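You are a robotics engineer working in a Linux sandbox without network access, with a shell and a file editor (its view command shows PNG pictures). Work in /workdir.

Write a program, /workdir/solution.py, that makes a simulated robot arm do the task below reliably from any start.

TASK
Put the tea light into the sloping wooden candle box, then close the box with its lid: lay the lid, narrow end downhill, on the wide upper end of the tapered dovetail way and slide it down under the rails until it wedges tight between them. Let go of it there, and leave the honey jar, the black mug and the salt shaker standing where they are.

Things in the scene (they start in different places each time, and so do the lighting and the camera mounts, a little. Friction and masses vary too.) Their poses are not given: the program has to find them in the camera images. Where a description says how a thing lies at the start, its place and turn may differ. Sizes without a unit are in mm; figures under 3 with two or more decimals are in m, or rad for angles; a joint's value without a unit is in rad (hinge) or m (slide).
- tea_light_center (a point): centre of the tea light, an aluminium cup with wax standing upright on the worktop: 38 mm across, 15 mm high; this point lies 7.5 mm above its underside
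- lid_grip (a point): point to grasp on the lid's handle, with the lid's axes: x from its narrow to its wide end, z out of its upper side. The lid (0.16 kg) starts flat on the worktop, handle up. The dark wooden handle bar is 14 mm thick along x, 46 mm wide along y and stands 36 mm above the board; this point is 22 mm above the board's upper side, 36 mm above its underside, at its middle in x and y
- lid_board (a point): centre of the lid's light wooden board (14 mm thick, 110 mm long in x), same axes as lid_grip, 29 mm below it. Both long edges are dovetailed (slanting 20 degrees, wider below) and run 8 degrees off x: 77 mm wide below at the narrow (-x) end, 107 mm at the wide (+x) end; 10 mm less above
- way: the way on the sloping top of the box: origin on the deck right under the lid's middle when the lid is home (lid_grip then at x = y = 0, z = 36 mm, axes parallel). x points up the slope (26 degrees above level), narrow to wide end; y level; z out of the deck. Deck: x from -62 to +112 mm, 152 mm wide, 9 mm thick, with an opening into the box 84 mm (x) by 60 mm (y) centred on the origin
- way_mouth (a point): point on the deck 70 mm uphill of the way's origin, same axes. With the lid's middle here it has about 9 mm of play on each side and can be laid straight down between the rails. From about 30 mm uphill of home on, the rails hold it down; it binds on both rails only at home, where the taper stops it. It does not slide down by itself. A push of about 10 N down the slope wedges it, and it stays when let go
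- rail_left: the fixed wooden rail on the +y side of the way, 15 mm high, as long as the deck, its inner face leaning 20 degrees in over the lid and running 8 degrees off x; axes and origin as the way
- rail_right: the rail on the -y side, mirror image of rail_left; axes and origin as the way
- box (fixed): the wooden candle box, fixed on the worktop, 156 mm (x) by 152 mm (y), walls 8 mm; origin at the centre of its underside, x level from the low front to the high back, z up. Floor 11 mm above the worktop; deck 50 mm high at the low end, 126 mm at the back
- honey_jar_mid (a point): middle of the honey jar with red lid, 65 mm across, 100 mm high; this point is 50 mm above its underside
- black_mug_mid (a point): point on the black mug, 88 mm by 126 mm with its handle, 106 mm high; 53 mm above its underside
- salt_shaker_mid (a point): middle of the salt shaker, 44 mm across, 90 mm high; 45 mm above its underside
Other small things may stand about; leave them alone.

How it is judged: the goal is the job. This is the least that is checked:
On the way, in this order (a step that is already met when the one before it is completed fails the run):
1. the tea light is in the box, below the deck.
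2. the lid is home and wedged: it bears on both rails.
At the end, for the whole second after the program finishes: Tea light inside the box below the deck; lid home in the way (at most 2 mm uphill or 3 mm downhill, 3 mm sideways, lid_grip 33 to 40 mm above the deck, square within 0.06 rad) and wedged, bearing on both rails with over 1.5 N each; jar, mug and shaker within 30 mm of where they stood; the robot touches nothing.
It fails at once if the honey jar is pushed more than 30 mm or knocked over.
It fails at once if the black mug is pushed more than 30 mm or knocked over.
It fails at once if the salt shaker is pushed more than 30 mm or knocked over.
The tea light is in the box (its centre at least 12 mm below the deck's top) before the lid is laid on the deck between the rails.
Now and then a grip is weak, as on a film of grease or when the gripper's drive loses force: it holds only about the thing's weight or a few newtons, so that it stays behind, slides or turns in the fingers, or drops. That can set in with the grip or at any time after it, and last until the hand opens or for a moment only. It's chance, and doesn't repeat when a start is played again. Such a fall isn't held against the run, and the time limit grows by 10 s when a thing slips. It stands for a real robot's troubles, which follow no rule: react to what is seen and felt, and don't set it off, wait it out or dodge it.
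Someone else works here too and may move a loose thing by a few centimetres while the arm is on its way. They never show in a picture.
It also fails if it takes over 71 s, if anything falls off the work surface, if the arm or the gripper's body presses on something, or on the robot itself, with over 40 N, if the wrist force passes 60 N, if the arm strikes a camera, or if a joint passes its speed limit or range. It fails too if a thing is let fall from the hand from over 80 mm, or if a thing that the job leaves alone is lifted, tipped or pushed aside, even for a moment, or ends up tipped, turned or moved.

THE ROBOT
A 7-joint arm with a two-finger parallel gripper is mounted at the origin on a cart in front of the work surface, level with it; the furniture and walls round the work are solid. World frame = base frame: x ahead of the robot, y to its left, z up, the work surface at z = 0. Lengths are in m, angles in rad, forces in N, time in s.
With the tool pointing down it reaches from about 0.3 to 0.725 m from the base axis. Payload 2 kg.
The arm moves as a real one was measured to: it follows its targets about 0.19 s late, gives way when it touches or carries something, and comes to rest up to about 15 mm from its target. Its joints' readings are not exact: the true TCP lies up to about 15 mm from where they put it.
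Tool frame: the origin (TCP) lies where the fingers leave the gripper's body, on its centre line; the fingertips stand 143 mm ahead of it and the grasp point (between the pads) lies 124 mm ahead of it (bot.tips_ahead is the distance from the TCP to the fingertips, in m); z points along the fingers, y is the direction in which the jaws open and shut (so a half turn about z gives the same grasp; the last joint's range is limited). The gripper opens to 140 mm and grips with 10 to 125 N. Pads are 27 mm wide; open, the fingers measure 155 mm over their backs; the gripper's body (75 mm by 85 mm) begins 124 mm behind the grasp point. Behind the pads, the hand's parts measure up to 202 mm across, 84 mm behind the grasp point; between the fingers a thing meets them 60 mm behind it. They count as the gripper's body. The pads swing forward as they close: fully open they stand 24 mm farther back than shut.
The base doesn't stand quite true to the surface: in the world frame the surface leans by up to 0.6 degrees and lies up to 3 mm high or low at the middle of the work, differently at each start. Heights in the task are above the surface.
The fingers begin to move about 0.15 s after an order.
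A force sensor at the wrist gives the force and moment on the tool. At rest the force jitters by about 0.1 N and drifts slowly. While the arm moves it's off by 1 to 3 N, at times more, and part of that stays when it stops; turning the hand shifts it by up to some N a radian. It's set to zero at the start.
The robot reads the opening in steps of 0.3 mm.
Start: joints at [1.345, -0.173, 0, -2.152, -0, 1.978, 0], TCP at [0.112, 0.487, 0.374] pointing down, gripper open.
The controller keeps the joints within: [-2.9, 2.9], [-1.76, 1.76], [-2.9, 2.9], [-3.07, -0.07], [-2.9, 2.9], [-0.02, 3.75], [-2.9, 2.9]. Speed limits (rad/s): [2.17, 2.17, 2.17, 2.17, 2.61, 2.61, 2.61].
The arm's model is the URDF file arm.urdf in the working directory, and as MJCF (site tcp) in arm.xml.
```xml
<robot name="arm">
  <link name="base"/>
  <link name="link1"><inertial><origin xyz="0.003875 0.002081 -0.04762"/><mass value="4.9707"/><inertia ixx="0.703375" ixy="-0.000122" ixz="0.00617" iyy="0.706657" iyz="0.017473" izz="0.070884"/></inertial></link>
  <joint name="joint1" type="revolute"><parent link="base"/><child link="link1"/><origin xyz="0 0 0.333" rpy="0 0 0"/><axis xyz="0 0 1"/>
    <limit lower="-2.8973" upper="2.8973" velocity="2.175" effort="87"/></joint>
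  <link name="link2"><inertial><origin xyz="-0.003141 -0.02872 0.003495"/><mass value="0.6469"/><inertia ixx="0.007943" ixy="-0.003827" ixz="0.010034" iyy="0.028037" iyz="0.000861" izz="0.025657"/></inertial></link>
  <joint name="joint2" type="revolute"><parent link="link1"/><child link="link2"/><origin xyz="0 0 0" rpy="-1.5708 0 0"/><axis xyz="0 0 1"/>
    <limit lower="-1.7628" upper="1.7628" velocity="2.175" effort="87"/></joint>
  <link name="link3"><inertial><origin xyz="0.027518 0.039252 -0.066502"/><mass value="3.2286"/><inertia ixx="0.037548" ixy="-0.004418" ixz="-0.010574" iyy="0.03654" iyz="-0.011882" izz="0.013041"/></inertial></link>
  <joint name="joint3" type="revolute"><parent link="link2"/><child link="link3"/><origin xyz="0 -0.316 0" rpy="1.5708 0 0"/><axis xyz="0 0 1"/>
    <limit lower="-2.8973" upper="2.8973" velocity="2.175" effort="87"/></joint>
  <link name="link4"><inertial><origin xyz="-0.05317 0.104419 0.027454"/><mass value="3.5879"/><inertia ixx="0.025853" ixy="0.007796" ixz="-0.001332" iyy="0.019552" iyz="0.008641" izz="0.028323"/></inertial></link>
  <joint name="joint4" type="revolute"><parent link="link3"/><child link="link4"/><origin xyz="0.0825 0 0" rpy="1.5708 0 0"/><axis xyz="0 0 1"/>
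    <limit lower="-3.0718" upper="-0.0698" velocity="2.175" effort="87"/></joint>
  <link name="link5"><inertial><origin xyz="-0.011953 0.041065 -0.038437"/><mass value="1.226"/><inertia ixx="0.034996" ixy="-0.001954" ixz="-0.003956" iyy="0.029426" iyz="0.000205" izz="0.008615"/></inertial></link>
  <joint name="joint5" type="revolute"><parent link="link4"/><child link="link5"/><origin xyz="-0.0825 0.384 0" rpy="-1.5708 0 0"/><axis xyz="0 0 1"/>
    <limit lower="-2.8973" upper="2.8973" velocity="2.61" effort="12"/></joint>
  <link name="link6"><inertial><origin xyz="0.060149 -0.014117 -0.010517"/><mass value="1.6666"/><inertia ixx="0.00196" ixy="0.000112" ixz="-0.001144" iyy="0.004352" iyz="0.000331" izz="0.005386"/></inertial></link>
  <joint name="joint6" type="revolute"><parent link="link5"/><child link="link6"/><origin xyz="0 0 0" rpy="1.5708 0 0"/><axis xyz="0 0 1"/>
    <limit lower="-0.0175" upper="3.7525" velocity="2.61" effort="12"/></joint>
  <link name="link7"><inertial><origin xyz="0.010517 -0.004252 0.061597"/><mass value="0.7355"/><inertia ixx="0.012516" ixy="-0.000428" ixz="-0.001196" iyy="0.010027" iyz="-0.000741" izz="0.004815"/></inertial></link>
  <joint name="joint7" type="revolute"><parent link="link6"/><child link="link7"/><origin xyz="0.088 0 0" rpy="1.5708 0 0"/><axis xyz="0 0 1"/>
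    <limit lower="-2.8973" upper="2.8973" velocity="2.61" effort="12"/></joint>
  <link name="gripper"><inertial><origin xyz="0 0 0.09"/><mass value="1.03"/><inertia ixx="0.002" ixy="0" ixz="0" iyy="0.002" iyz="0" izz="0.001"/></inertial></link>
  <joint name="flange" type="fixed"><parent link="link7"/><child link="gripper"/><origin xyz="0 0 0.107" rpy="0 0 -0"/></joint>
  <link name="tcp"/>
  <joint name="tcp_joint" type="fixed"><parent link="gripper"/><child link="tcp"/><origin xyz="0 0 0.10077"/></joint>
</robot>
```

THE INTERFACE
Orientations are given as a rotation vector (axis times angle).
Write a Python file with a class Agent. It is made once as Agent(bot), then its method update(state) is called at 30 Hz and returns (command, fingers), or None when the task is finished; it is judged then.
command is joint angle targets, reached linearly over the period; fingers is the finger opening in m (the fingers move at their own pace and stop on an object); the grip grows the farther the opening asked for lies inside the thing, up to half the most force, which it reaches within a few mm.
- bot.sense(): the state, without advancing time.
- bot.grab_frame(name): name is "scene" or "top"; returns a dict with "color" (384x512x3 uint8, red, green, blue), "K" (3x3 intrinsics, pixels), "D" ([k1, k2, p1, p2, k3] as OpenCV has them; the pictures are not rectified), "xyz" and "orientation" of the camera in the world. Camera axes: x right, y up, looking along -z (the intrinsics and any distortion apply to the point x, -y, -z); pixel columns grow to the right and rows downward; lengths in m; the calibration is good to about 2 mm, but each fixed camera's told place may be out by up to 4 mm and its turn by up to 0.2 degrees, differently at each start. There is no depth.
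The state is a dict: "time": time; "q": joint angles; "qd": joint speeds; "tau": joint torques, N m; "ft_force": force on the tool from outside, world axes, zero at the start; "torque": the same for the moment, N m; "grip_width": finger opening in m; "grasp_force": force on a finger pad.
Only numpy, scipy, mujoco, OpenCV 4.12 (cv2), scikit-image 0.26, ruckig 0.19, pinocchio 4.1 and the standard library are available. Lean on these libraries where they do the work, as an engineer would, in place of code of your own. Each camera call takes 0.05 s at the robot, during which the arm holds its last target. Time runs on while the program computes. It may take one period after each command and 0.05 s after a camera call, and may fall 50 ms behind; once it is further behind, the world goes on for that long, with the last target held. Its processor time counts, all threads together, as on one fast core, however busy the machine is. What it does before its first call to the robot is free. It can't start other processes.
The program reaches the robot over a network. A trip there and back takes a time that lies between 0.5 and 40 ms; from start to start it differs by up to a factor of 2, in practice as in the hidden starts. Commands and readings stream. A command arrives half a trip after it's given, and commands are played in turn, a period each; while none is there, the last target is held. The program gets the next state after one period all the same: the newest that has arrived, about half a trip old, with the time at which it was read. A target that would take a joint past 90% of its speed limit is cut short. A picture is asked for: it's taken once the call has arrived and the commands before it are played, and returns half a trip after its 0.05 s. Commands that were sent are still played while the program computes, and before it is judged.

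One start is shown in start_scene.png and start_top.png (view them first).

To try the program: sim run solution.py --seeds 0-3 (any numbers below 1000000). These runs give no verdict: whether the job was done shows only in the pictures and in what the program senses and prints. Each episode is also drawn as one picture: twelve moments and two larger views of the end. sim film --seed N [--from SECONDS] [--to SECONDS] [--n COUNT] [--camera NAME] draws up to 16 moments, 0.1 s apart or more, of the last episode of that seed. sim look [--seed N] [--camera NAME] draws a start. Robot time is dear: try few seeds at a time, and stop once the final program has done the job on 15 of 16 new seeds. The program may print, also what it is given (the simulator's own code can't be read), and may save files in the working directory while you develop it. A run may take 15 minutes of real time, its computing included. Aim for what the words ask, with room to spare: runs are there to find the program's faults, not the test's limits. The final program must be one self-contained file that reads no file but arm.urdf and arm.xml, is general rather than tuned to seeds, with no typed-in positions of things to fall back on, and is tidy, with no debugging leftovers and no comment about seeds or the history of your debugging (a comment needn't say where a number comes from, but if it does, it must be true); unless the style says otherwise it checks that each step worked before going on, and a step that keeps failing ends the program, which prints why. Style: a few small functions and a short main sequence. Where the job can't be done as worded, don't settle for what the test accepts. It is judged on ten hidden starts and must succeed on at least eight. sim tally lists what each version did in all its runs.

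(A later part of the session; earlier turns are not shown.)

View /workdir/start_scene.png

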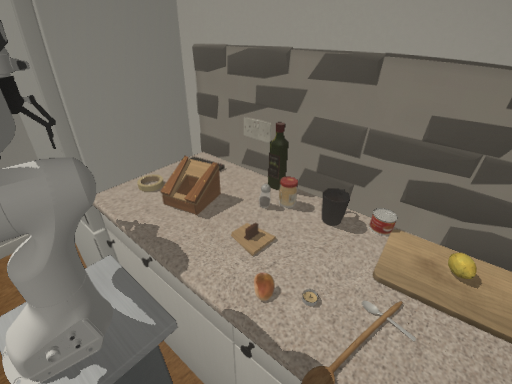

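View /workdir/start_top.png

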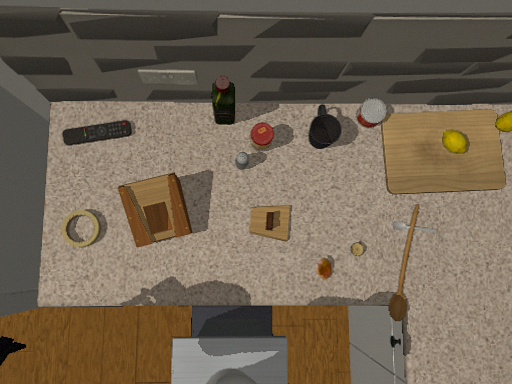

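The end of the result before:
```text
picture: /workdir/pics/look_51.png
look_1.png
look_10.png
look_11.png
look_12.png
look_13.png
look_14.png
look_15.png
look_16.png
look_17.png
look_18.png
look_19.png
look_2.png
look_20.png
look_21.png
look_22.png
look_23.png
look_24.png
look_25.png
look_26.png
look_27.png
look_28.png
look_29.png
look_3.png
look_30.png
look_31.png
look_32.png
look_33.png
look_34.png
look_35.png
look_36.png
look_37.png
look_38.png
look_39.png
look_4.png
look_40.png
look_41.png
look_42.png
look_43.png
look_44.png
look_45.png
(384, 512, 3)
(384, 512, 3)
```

```bash
cd /workdir; for s in $(seq 0 23); do cp pics/look_$((3+2*s)).png looks/top_$s.png; cp pics/look_$((4+2*s)).png looks/scene_$s.png; done; rm looks/*_24.png; python3 -c "
import cv2,numpy as np
for c in ['top','scene']:
  ims=[cv2.imread(f'looks/{c}_{s}.png') for s in range(0,24)]
  for k in range(2):
    cv2.imwrite(f'/tmp/{c}{k}.png',np.vstack([np.hstack(ims[k*12+r*4:k*12+r*4+4]) for r in range(3)]))
"
```

View /tmp/top0.png

View /tmp/top1.png

View /tmp/scene0.png

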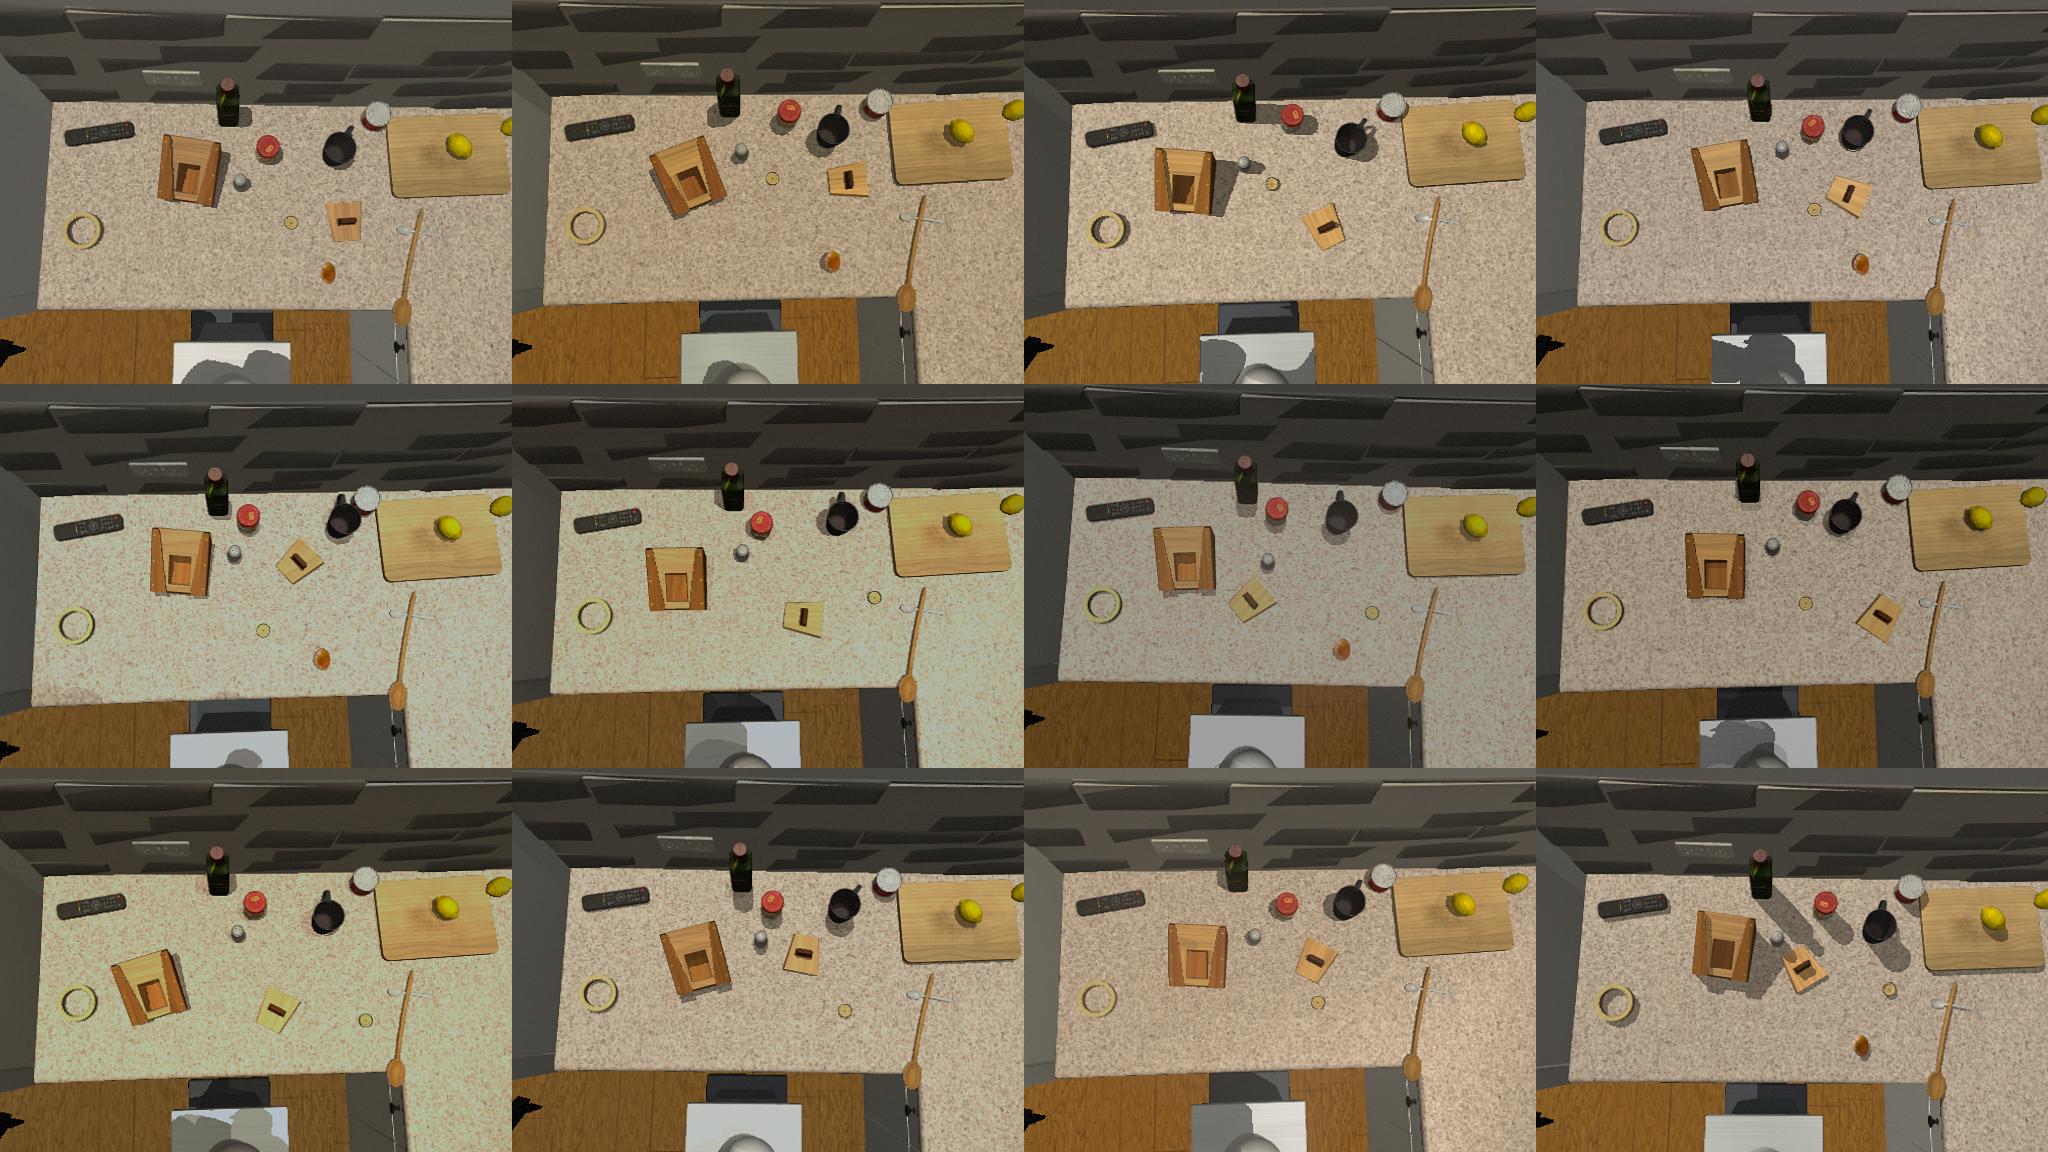

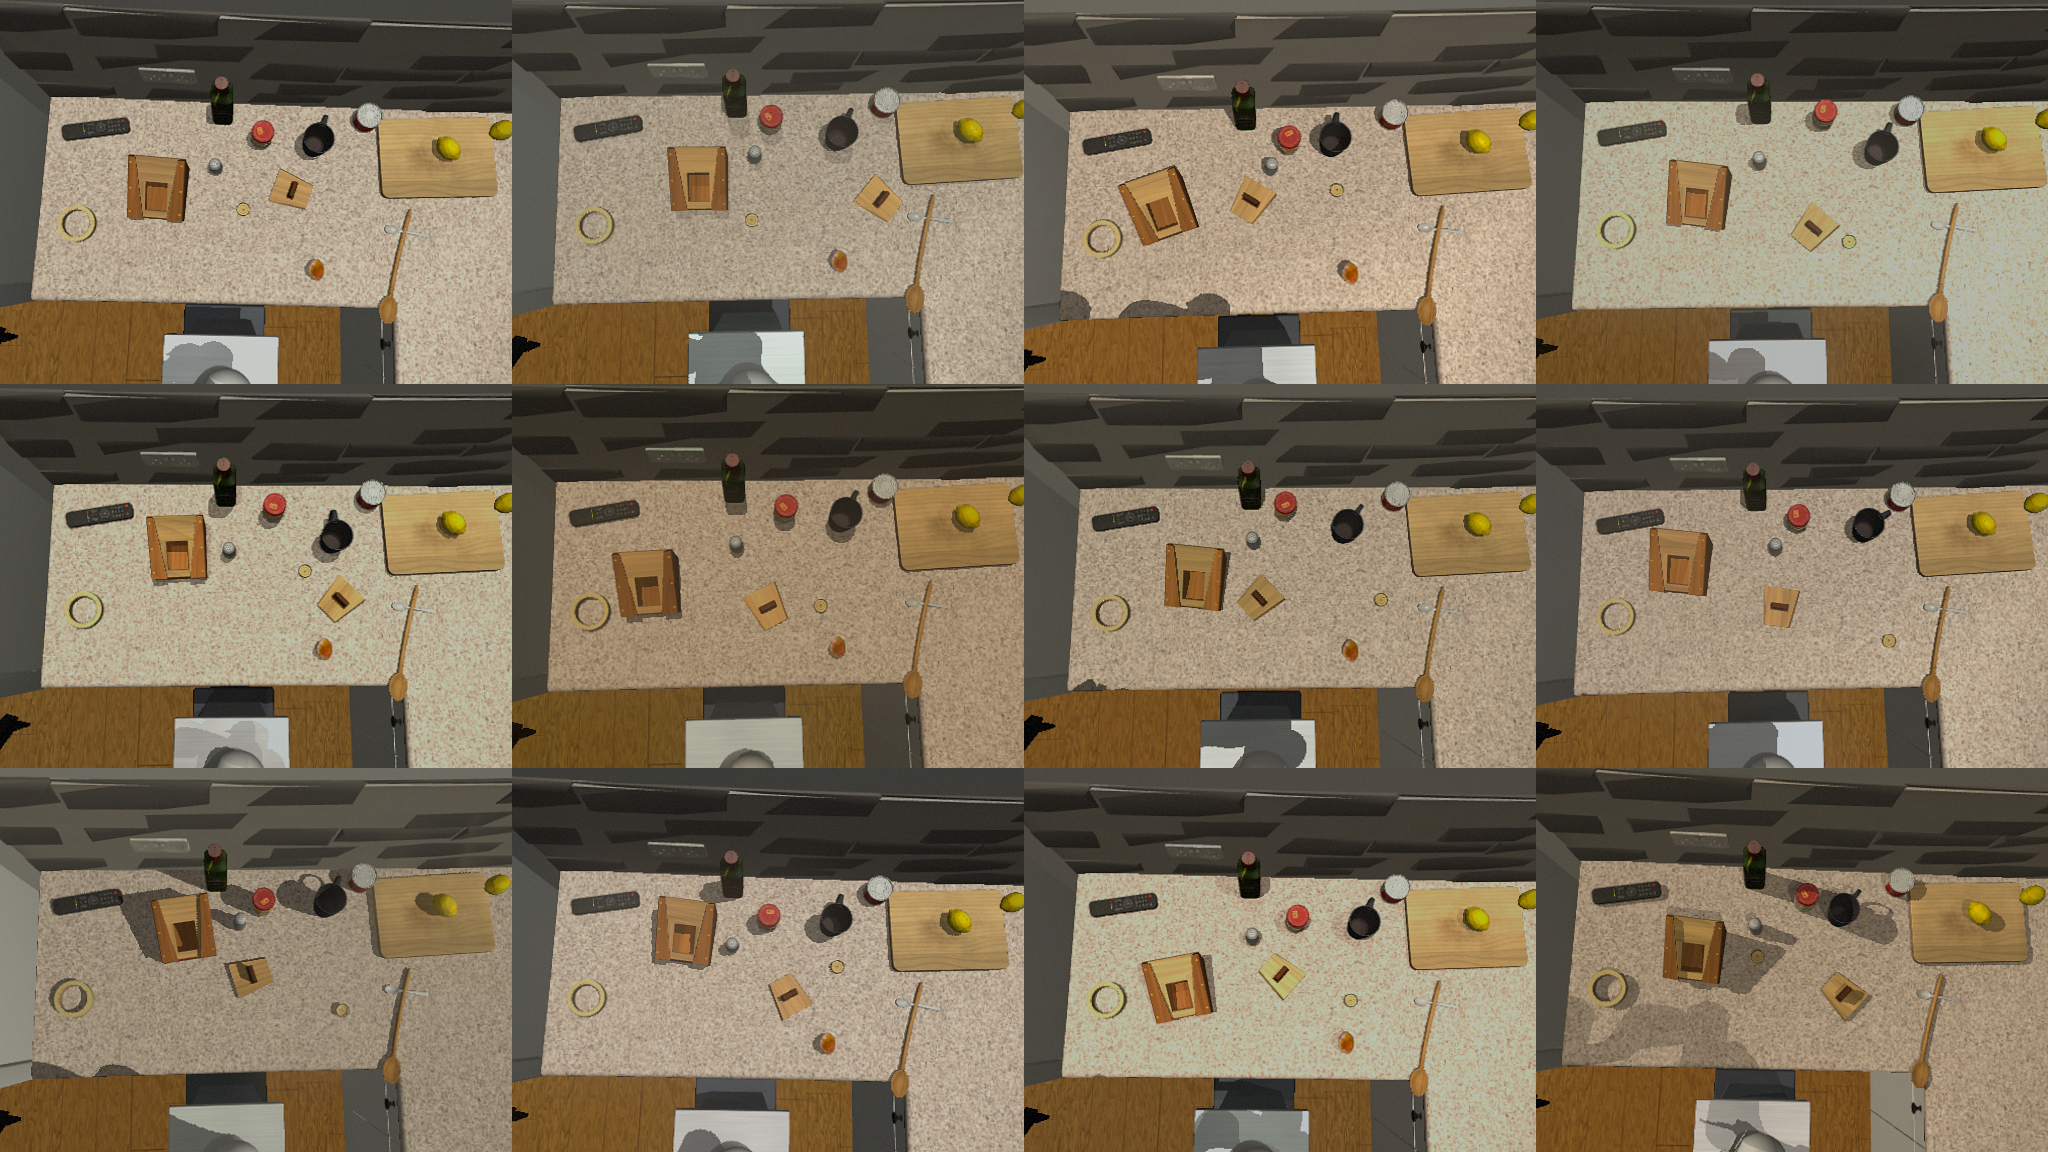

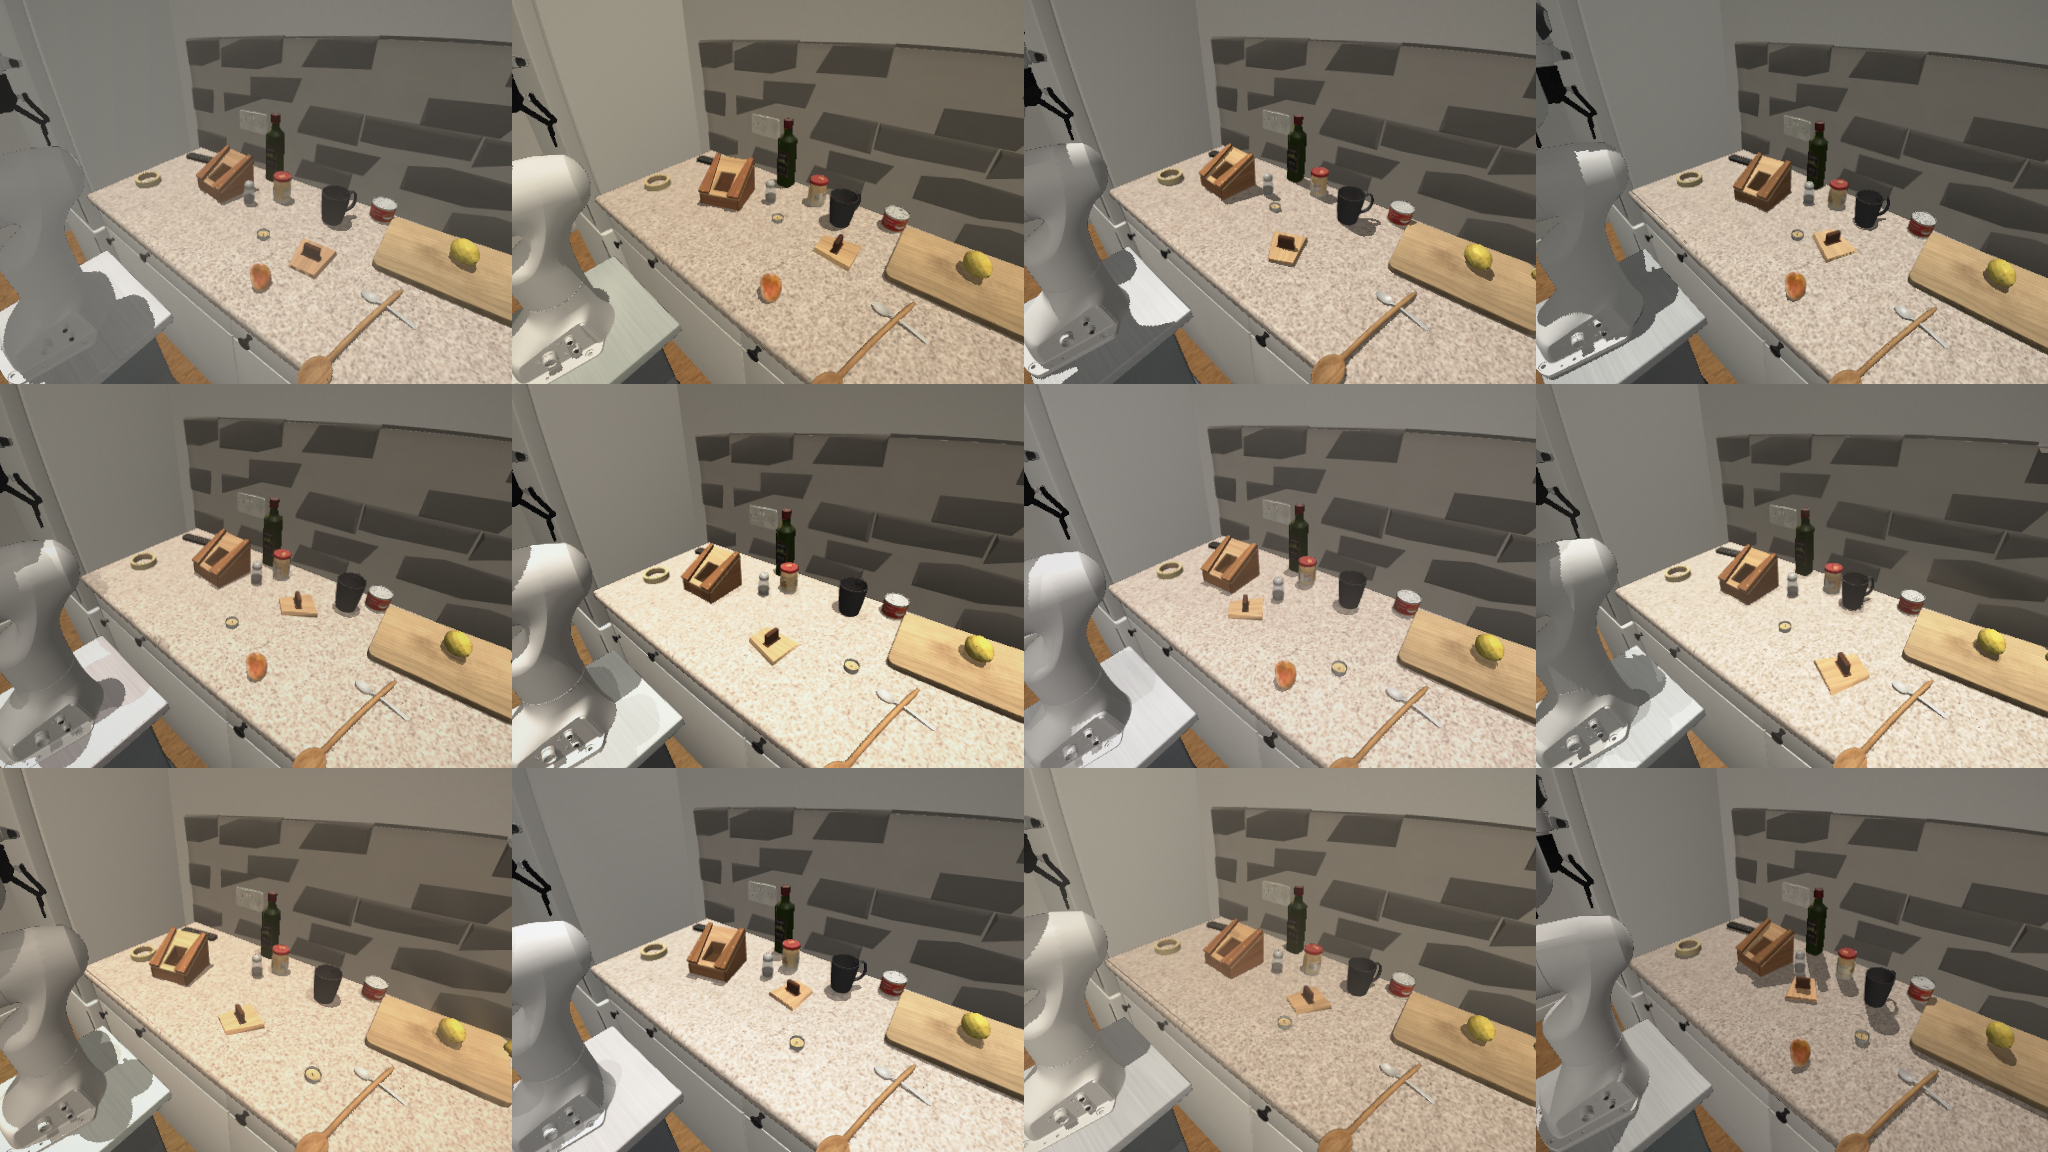

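```bash
cd /workdir; mkdir -p data; cat > probe.py <<'E'
import pickle,time,os,hashlib
class Agent:
    def __init__(s,bot): s.bot=bot
    def update(s,st):
        f={n:s.bot.grab_frame(n) for n in('top','scene')}
        h=hashlib.md5(f['top']['color'].tobytes()).hexdigest()[:8]
        pickle.dump((f,st),open(f'data/{h}.pkl','wb'))
        print('file',h,s.bot.tips_ahead,st)
        for n in f: print(n,{k:v for k,v in f[n].items() if k!='color'})
        return None
E
time sim run probe.py --seeds 0-1; ls data
```

```text
seed 0: ran (1.41 s)
  peaks (forces smoothed over 0.04 s; joint_speed as a share of its limit): {'wrist_N': 0.03, 'joint_speed': 0.0}
  printed:
    file b27a8fe3 0.1431 {'time': 0.0, 'q': array([ 1.34497426e+00, -1.72505601e-01,  4.94464830e-05, -2.15118130e+00,
           -2.90821641e-07,  1.97822004e+00,  4.86530138e-05]), 'qd': array([-0.0024791 , -0.00084199, -0.00234609, -0.00034136,  0.0011339 ,
            0.00406752,  0.00034177]), 'tau': array([ -0.04515756, -25.79473385,  -0.21044963,  23.82998438,
             0.64741824,   2.51175392,   0.06785763]), 'ft_force': array([0., 0., 0.]), 'torque': array([-0.00409371, -0.00264797, -0.0061576 ]), 'grasp_force': 0.0, 'grip_width': 0.140058}
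    top {'K': array([[484.398189  ,   0.        , 249.79510504],
           [  0.        , 484.398189  , 187.53379677],
           [  0.        ,   0.        ,   1.        ]]), 'D': array([0.05765135, 0.        , 0.        , 0.        , 0.        ]), 'xyz': array([ 0.35975339, -0.00412251,  1.39016894]), 'orientation': array([ 0.10048328, -0.14811827, -1.56059496])}
    scene {'K': array([[262.39502197,   0.        , 252.33232221],
           [  0.        , 262.39502197, 192.83134448],
           [  0.        ,   0.        ,   1.        ]]), 'D': array([-0.05613162,  0.        ,  0.        ,  0.        ,  0.        ]), 'xyz': array([ 0.00613713, -0.53229791,  0.5320556 ]), 'orientation': array([ 0.9565511 , -0.41895355, -0.81938431])}
seed 1: ran (1.42 s)
  peaks (forces smoothed over 0.04 s; joint_speed as a share of its limit): {'wrist_N': 0.03, 'joint_speed': 0.0}
  printed:
    file c835a44b 0.1431 {'time': 0.0, 'q': array([ 1.34500565e+00, -1.72462772e-01,  6.11581117e-06, -2.15121149e+00,
            8.68614899e-06,  1.97830590e+00, -1.30497217e-05]), 'qd': array([-2.25080196e-03, -6.33007907e-05,  2.49611400e-03,  1.93482779e-03,
            1.49351227e-03,  2.47329756e-03,  1.14200855e-03]), 'tau': array([ -0.22086707, -25.56094531,  -0.41009182,  23.88539994,
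             0.6519052 ,   2.53505257,   0.06841859]), 'ft_force': array([0., 0., 0.]), 'torque': array([ 0.00607638, -0.01390247,  0.00411319]), 'grasp_force': 0.0, 'grip_width': 0.140058}
    top {'K': array([[484.398189  ,   0.        , 249.79510504],
           [  0.        , 484.398189  , 187.53379677],
           [  0.        ,   0.        ,   1.        ]]), 'D': array([0.05765135, 0.        , 0.        , 0.        , 0.        ]), 'xyz': array([ 0.37323029, -0.00707292,  1.3856569 ]), 'orientation': array([ 0.06681992, -0.13160499, -1.58459773])}
    scene {'K': array([[262.39502197,   0.        , 252.33232221],
           [  0.        , 262.39502197, 192.83134448],
           [  0.        ,   0.        ,   1.        ]]), 'D': array([-0.05613162,  0.        ,  0.        ,  0.        ,  0.        ]), 'xyz': array([ 0.02581255, -0.51123389,  0.54103642]), 'orientation': array([ 0.94226432, -0.43350708, -0.80397992])}
2 run
b27a8fe3.pkl
c835a44b.pkl

real	0m4.076s
user	0m0.031s
sys	0m0.008s
```

```bash
cd /workdir; sed -i '/for n in f/d; s/,s.bot.tips_ahead,st//' probe.py; sim run probe.py --seeds 0-23 > /tmp/p.txt; python3 - <<'E'
import re,os,glob
t=open('/tmp/p.txt').read()
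for s,h in re.findall(r'seed (\d+):.*?file (\w+)',t,re.S): os.rename(f'data/{h}.pkl',f'data/s{s}.pkl')
print(sorted(os.listdir('data')))
E
python3 - <<'E'
import pickle,cv2,numpy as np
from scipy.spatial.transform import Rotation as R
def ortho(f,z,x0=.2,x1=.85,y0=-.5,y1=.5,res=.002):
    X,Y=np.meshgrid(np.arange(x1,x0,-res),np.arange(y1,y0,-res),indexing='ij')
    P=np.stack([X,Y,X*0+z],-1)
    c=(P-f['xyz'])@R.from_rotvec(f['orientation']).as_matrix()*[1,-1,-1]
    u=c[...,:2]/c[...,2:]; u=u*(1+f['D'][0]*(u**2).sum(-1,keepdims=True))
    u=(u*f['K'][0,0]+f['K'][:2,2]).astype(np.float32)
    return cv2.remap(f['color'],u,None,cv2.INTER_CUBIC)
o=[]
for s in [2,11,17,20,23,8]:
    f,_=pickle.load(open(f'/workdir/data/s{s}.pkl','rb'))
    o.append(ortho(f['top'],0.014,.3,.8,-.4,.4,.0008))
cv2.imwrite('/tmp/a.png',np.vstack([np.hstack(o[i:i+2]) for i in (0,2,4)])[...,::-1])
E
```

View /tmp/a.png

```text
['s0.pkl', 's1.pkl', 's10.pkl', 's11.pkl', 's12.pkl', 's13.pkl', 's14.pkl', 's15.pkl', 's16.pkl', 's17.pkl', 's18.pkl', 's19.pkl', 's2.pkl', 's20.pkl', 's21.pkl', 's22.pkl', 's23.pkl', 's3.pkl', 's4.pkl', 's5.pkl', 's6.pkl', 's7.pkl', 's8.pkl', 's9.pkl']
```

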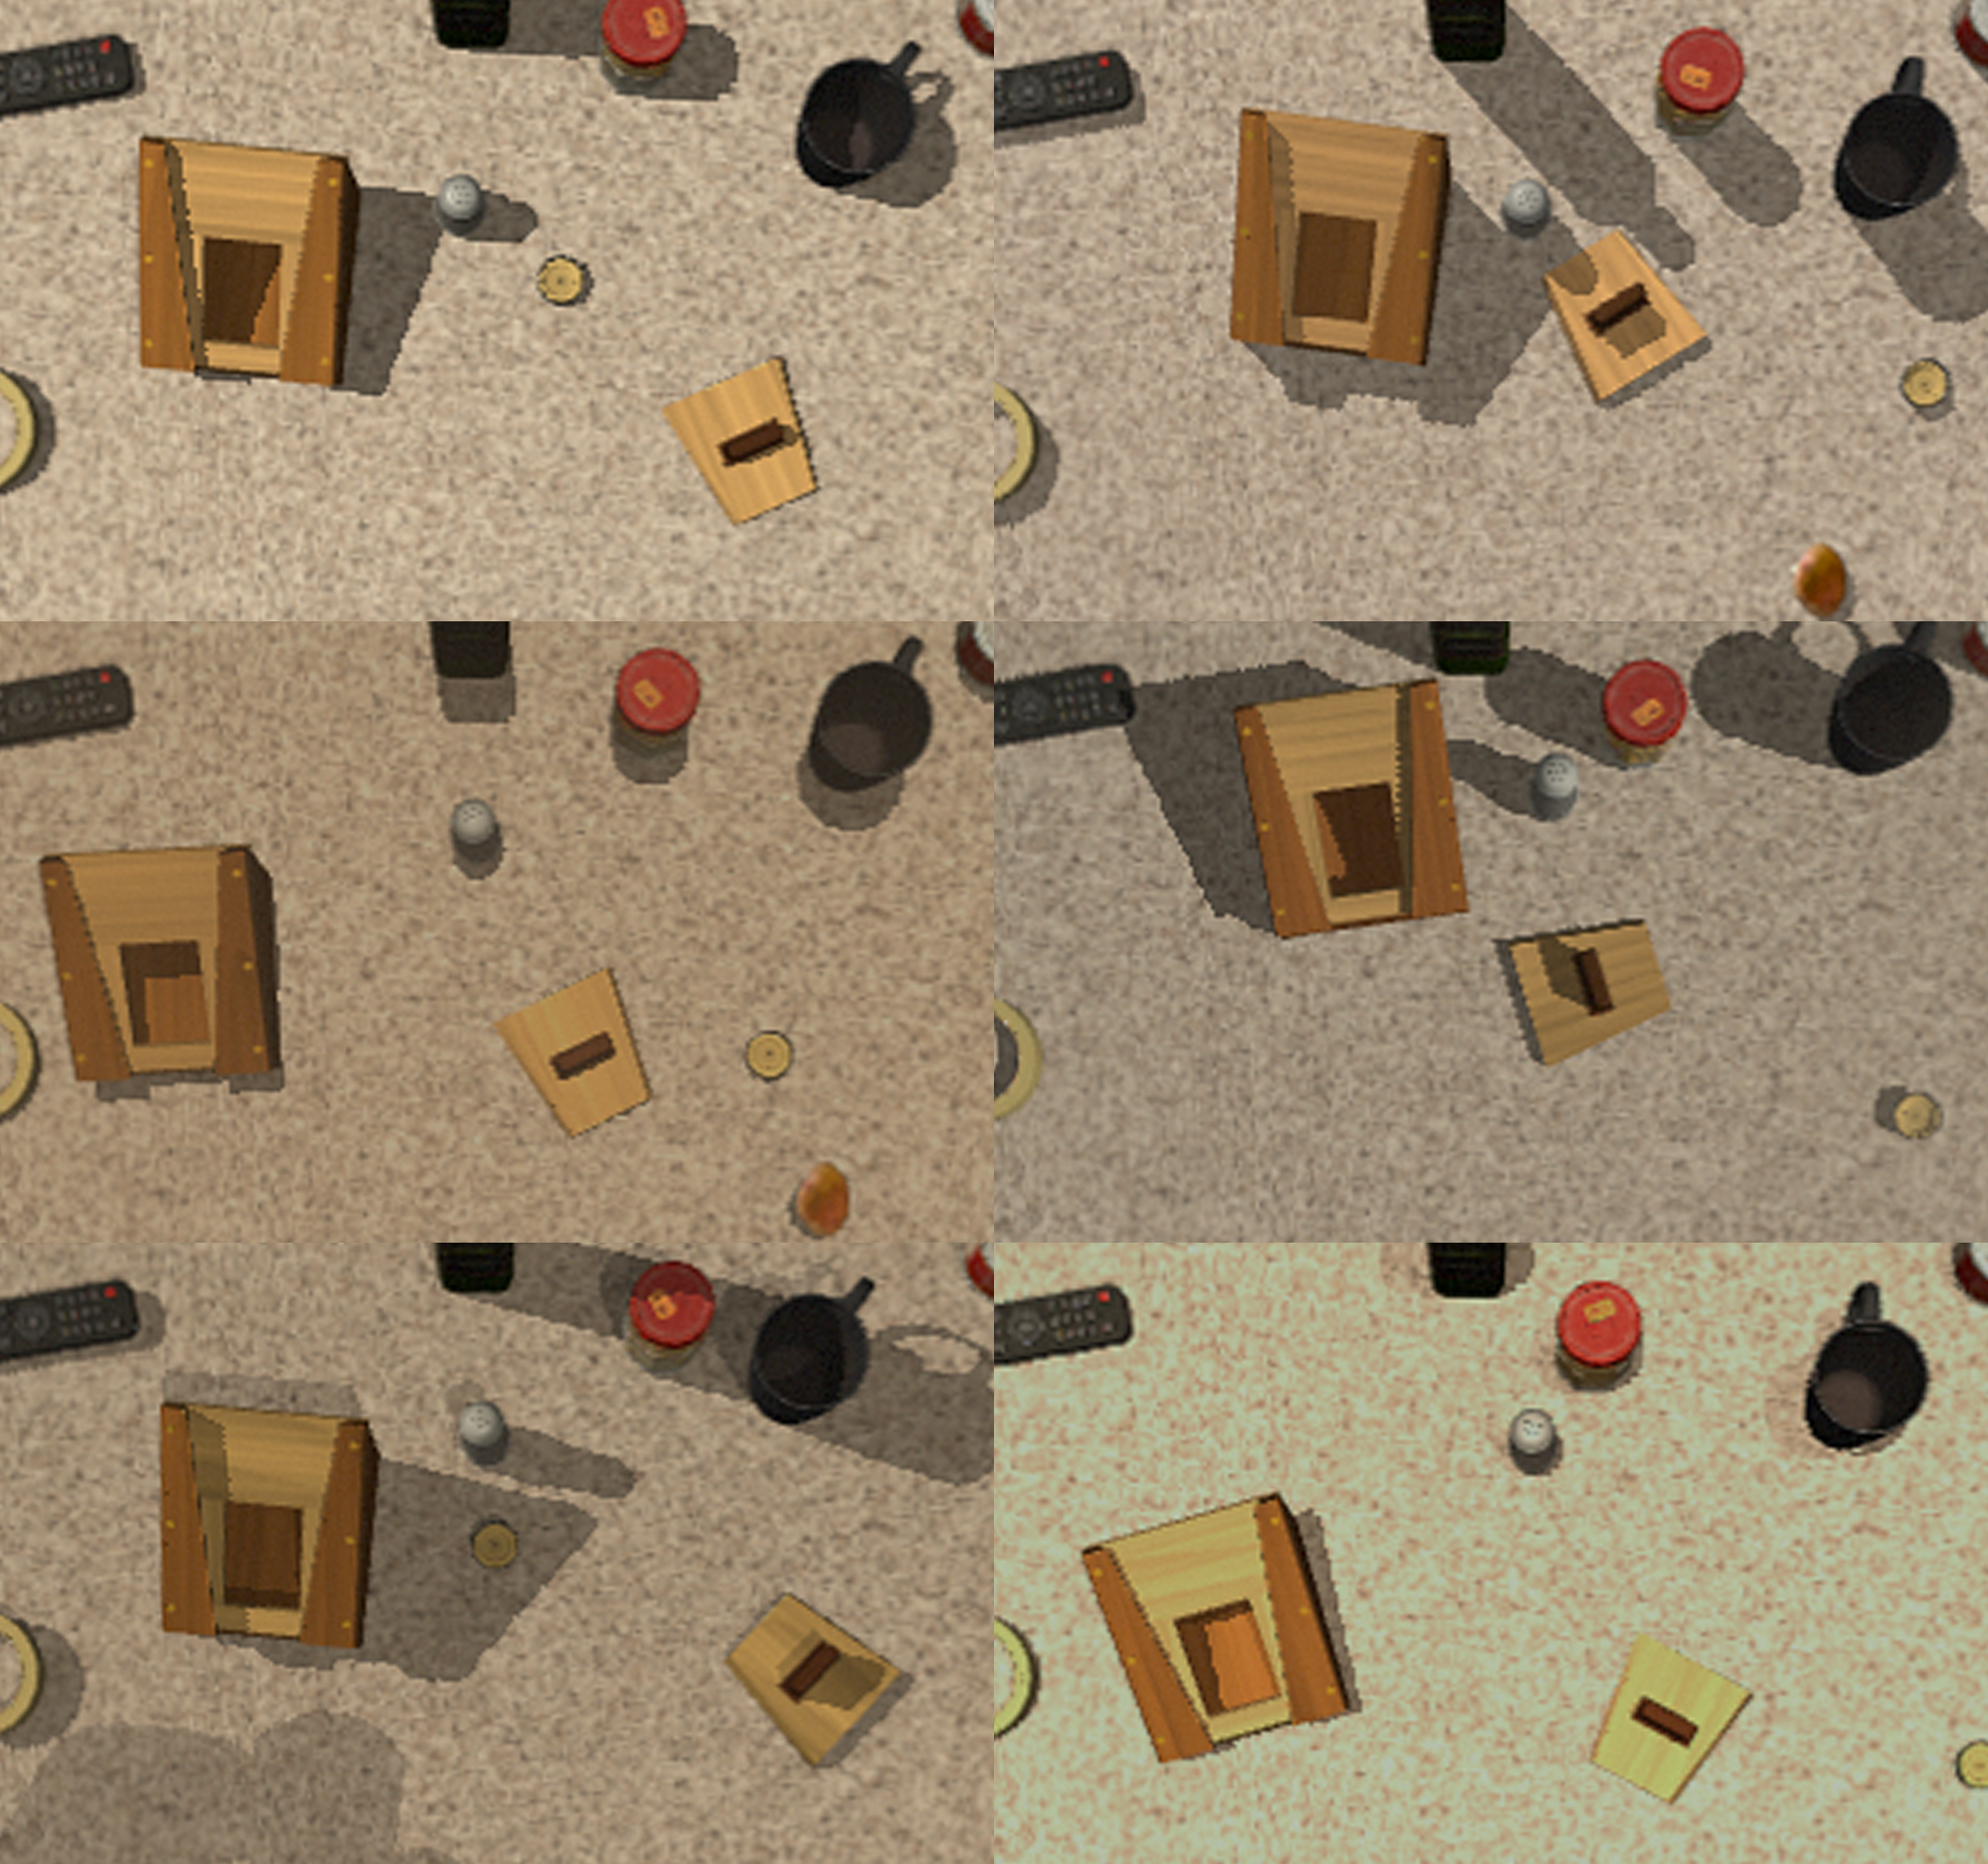

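```bash
cd /workdir; cat > /tmp/c.py <<'E'
import pickle,cv2,numpy as np
rows=[]
for s in [8,17,20,23,5,6,10]:
    f,_=pickle.load(open(f'/workdir/data/s{s}.pkl','rb'))
    r=[]
    for n,sl in (('top',np.s_[110:280,100:390]),('scene',np.s_[140:310,120:370])):
        im=f[n]['color'][sl]; L=np.log(im+4.)
        y=(L[...,0]+L[...,1])/2-L[...,2]; red=L[...,0]-L[...,1]
        print(s,n,np.median(im.reshape(-1,3),0),im.reshape(-1,3).max(0),np.median(y).round(2),np.median(red).round(2))
        y-=np.median(y);red-=np.median(red)
        g=lambda a:np.repeat(np.clip(a,0,255).astype(np.uint8)[...,None],3,2)
        r+=[im[...,::-1],g(60+y*300),g(60+red*400)]
    rows.append(np.hstack(r))
cv2.imwrite('/tmp/a.png',cv2.resize(np.vstack(rows),None,fx=1.2,fy=1.2))
E
python3 /tmp/c.py
```

View /tmp/a.png

```text
8 top [181. 174. 138.] [205 204 183] 0.24 0.04
8 scene [223. 197. 164.] [236 238 233] 0.19 0.09
17 top [162. 138. 110.] [188 172 151] 0.3 0.15
17 scene [211. 181. 154.] [242 227 205] 0.21 0.12
20 top [152. 136. 116.] [208 189 173] 0.2 0.1
20 scene [171. 156. 139.] [223 219 206] 0.15 0.08
23 top [154. 132. 107.] [209 173 153] 0.26 0.13
23 scene [185. 164. 141.] [238 232 225] 0.19 0.11
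5 top [177. 170. 140.] [198 196 190] 0.21 0.04
5 scene [235. 216. 186.] [242 244 238] 0.14 0.06
6 top [158. 147. 129.] [171 167 162] 0.16 0.06
6 scene [213. 191. 173.] [233 231 230] 0.13 0.08
10 top [181. 158. 133.] [225 214 195] 0.23 0.12
10 scene [192. 170. 147.] [237 232 219] 0.19 0.11
```

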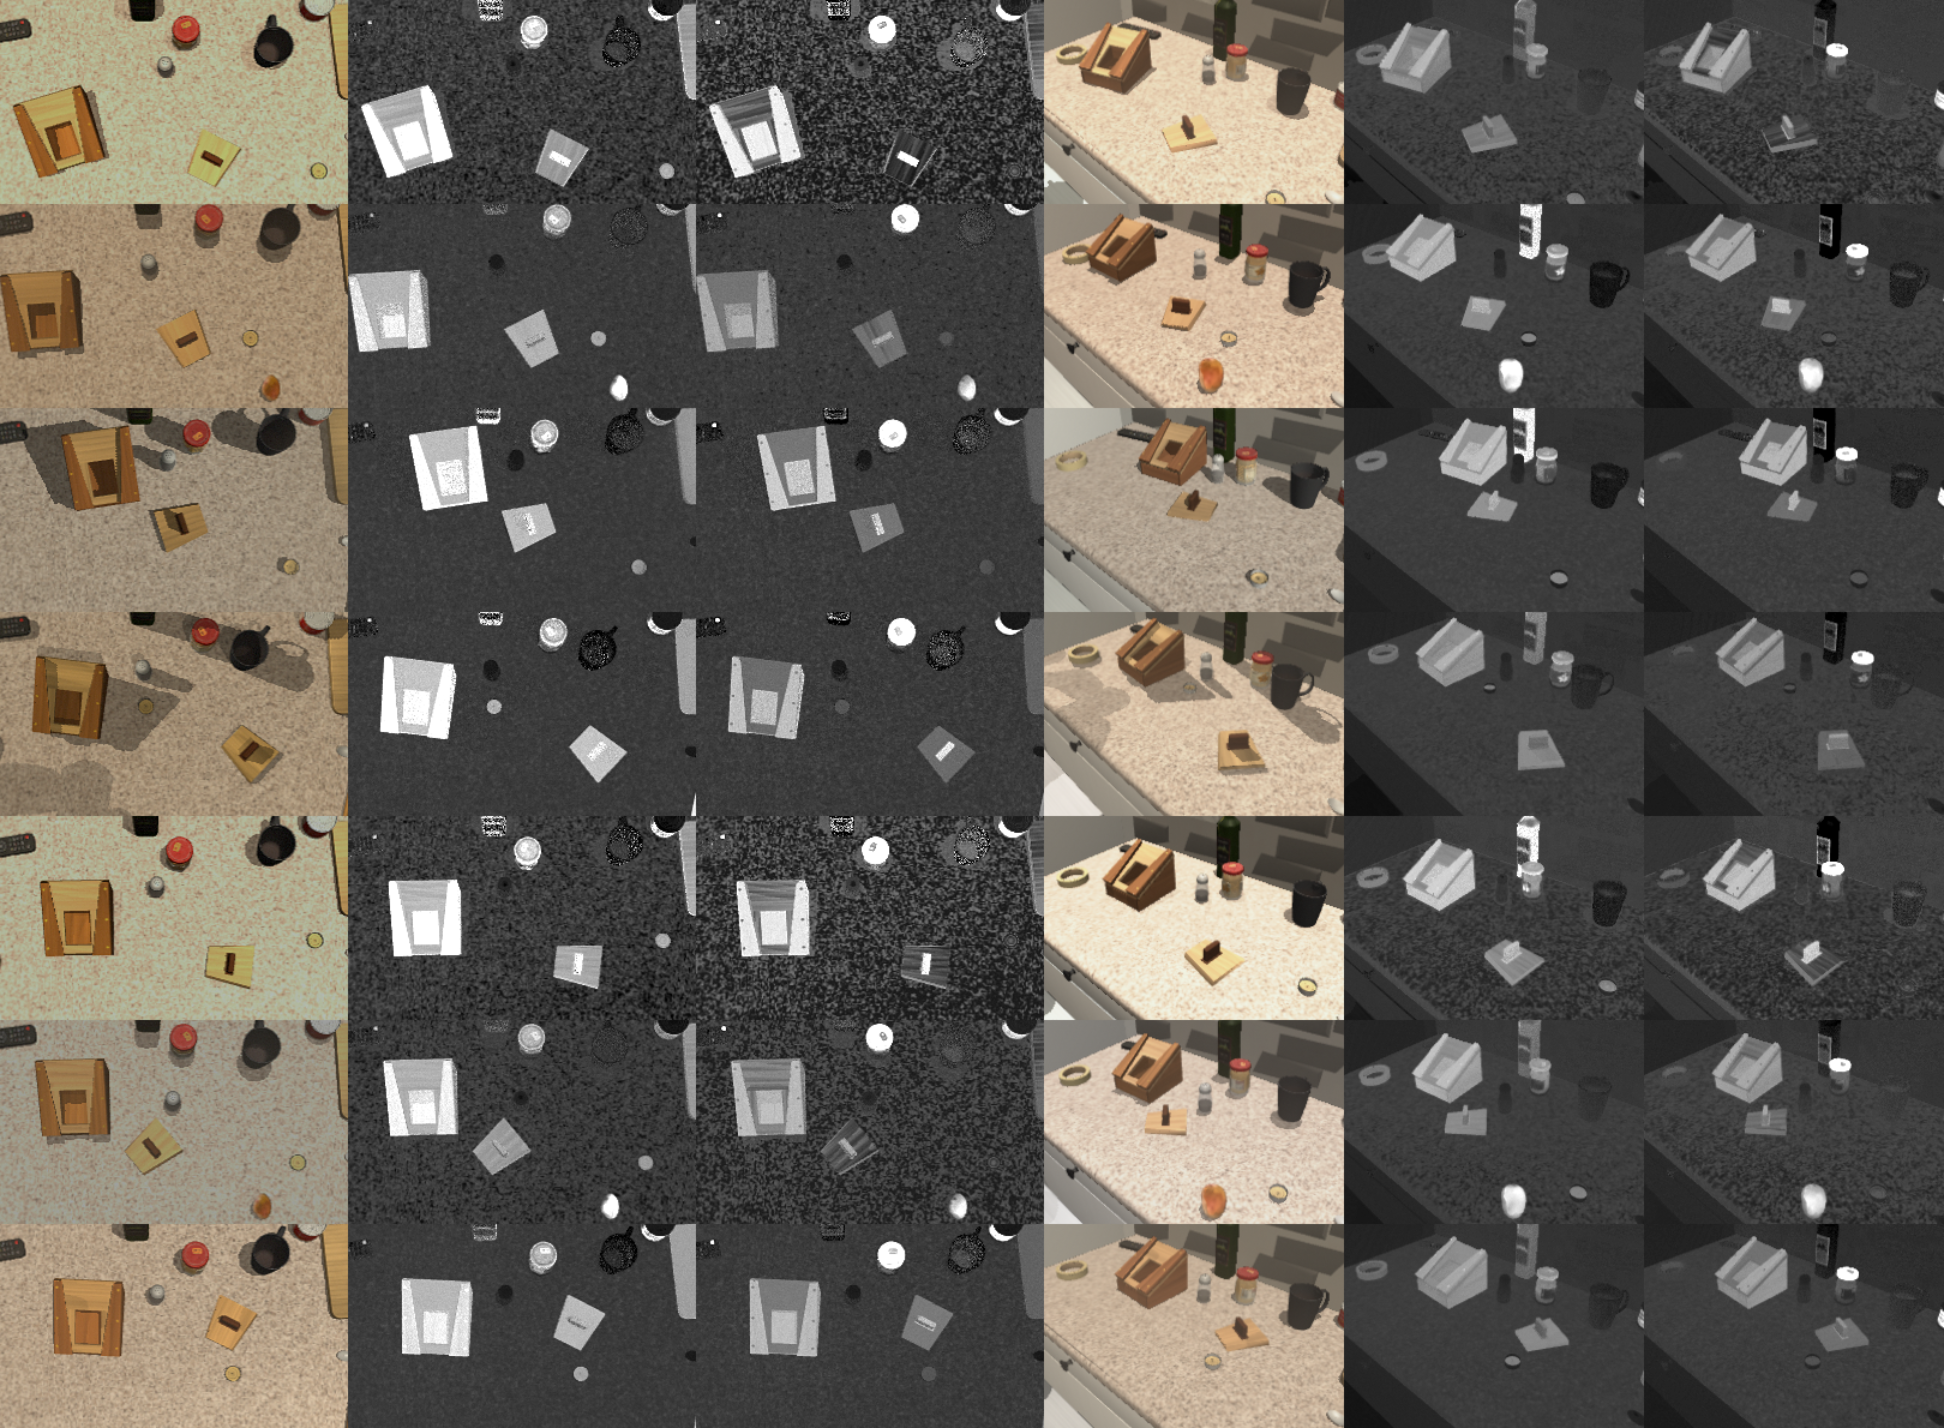

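```bash
cd /workdir; cat > exp1.py <<'E'
import pickle,numpy as np,mujoco,hashlib
from scipy.spatial.transform import Rotation as Rot, Slerp
M=mujoco.MjModel.from_xml_path('arm.xml');D=mujoco.MjData(M)
def fk(q):
    D.qpos[:]=q;mujoco.mj_kinematics(M,D);R=D.site_xmat[0].reshape(3,3).copy();return D.site_xpos[0]+R[:,2]*.1431,R
def ik(p,R,q):
    q=q.copy()
    for i in range(4):
        a,A=fk(q);mujoco.mj_comPos(M,D);J=np.zeros((6,7));mujoco.mj_jac(M,D,J[:3],J[3:],a,M.nbody-1)
        e=np.r_[p-a,Rot.from_matrix(R@A.T).as_rotvec()];P=np.linalg.pinv(J)
        n=np.zeros(7);n[2]=-.05*q[2]
        q+=P@e+(np.eye(7)-P@J)@n
    return q
def ori(yaw,tilt=0): return (Rot.from_euler('ZY',[yaw,-tilt]).as_matrix())@np.array([[0,1,0],[1,0,0],[0,0,-1.]])
class Agent:
    def __init__(s,bot): s.bot=bot;s.g=s.run();s.log=[];s.shots=[];s.w=.14
    def update(s,st):
        s.st=st
        try: next(s.g)
        except StopIteration:
            h=hashlib.md5(s.shots[0][0]['top']['color'].tobytes()).hexdigest()[:6];print(h)
            pickle.dump((s.log,s.shots),open(f'data/exp_{h}.pkl','wb'));return None
        s.log.append((st,s.q.copy(),s.w));return s.q,s.w
    def move(s,p,R,T):
        a,A=fk(s.q);sl=Slerp([0,1],Rot.from_matrix([A,R]));n=int(T*30)
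        for i in range(1,n+1):
            t=i/n;t=t**3*(10-15*t+6*t*t);s.q=ik(a+(np.array(p)-a)*t,sl(t).as_matrix(),s.q);yield
    def wait(s,T):
        for i in range(int(T*30)): yield
    def shot(s):
        s.shots.append(({n:s.bot.grab_frame(n) for n in('top','scene')},s.st))
        a,A=fk(s.q);b,B=fk(s.st['q']);print(round(s.st['time'],1),'err',((b-a)*1e3).round(1),((s.st['q']-s.q)*1e3).round(1),s.st['ft_force'].round(1),s.st['torque'].round(2),s.q.round(2))
    def run(s):
        s.q=s.st['q'].copy();print(fk(s.q));s.shot();s.w=.06
        yield from s.move([.40,.1,.23],ori(0),2.)
        for p,R,T,w in [([.42,0,.05],ori(0),1.5,.06),([.42,0,.05],ori(0,.454),1.2,.038),([.42,.17,.10],ori(0,.454),1.2,.014),([.55,-.15,.12],ori(-.8),2,0.),([.45,-.3,.1],ori(-1.57),1.5,.06),([.42,0,.03],ori(0),2.,.06)]:
            s.w=w
            yield from s.move(p,R,T);yield from s.wait(1.);s.shot()
        f0=s.st['ft_force'];p,R=fk(s.q)
        while (s.st['ft_force']-f0)[2]<12 and p[2]>-.05:
            p[2]-=.015/30;s.q=ik(p,R,s.q);yield
        yield from s.wait(.6);s.shot()
        yield from s.move([.42,0,.05],ori(0),1.)
        yield from s.wait(.6);s.shot()
E
sim run exp1.py --seeds 5; ls data pics| grep -v -e look -e '^s[0-9]'
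```

```text
seed 5: ran (24.73 s)
  peaks (forces smoothed over 0.04 s; joint_speed as a share of its limit): {'wrist_N': 14.57, 'joint_speed': 0.45}
  printed:
    (array([0.11193567, 0.48739438, 0.23095491]), array([[ 2.23803684e-01,  9.74634236e-01, -1.31201333e-04],
           [ 9.74634128e-01, -2.23803721e-01, -4.59525314e-04],
           [-4.77232449e-04, -2.50298391e-05, -9.99999886e-01]]))
    0.0 err [0. 0. 0.] [0. 0. 0. 0. 0. 0. 0.] [0. 0. 0.] [-0.    0.    0.01] [ 1.35 -0.17  0.   -2.15  0.    1.98 -0.  ]
    4.6 err [-3.  -2.3 -1. ] [ 14.4   5.6 -12.8   7.  -23.5 -16.2  29.8] [ 0.  -0.1  0.3] [-0.05 -0.04 -0.  ] [ 0.03 -0.15 -0.03 -2.64 -0.01  2.5  -1.57]
    6.9 err [26.1  3.1 13.6] [ 11.5  24.3 -13.5  62.2 -22.9 -16.9  30.2] [-0.2 -0.2 -0.3] [-0.05  1.    0.01] [-0.   -0.32 -0.   -3.11 -0.    3.24 -1.57]
    9.2 err [-1.  -0.9 -2.1] [-17.3  -2.2  16.6 -13.6  26.3  22.9 -27.1] [-0.2 -0.  -0.1] [-0.03  0.97 -0.01] [ 0.18 -0.43  0.29 -2.94 -0.37  2.92 -0.76]
    12.4 err [-1.1 -3.6 -3. ] [ 12.7  -6.6 -12.4 -20.4 -16.3  25.5  -0.8] [-0.1 -0.2 -0.1] [-0.05  0.06  0.01] [-0.24  0.14 -0.03 -2.07  0.01  2.21 -1.04]
    15.0 err [ 0.2 -4.1 -4.5] [ 12.3  28.7 -12.2  29.4 -13.7 -19.3  -8.1] [ 0.4 -0.2 -0. ] [-0.06  0.03  0.  ] [-0.56  0.09 -0.03 -2.2   0.    2.29 -0.59]
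    18.1 err [ 0.7 -2.  -4.1] [-16.4  27.1  16.4  24.  -14.6 -17.3  25.2] [ 0.4 -0.2 -0.2] [-0.06 -0.07  0.01] [-0.02 -0.1   0.02 -2.65  0.    2.56 -1.57]
    21.6 err [-1.  -1.1 12.3] [-16.7 -31.6  16.6  11.  -10.4 -53.8  22.1] [-5.2 -0.5 13.5] [-0.01  1.52  0.02] [-0.    0.02  0.   -2.67 -0.    2.68 -1.57]
    23.3 err [ 3.8 -1.8 -4.8] [-15.9  17.6  16.5   1.9 -10.4  21.7  22.1] [ 0.1 -0.2 -0.4] [-0.05 -0.02  0.01] [-0.   -0.15  0.   -2.64 -0.    2.5  -1.57]
    a56e0f
seed 5 drawn, picture: /workdir/pics/film_27_5.png
1 run
data:
exp_a56e0f.pkl

pics:
film_27_5.png
```

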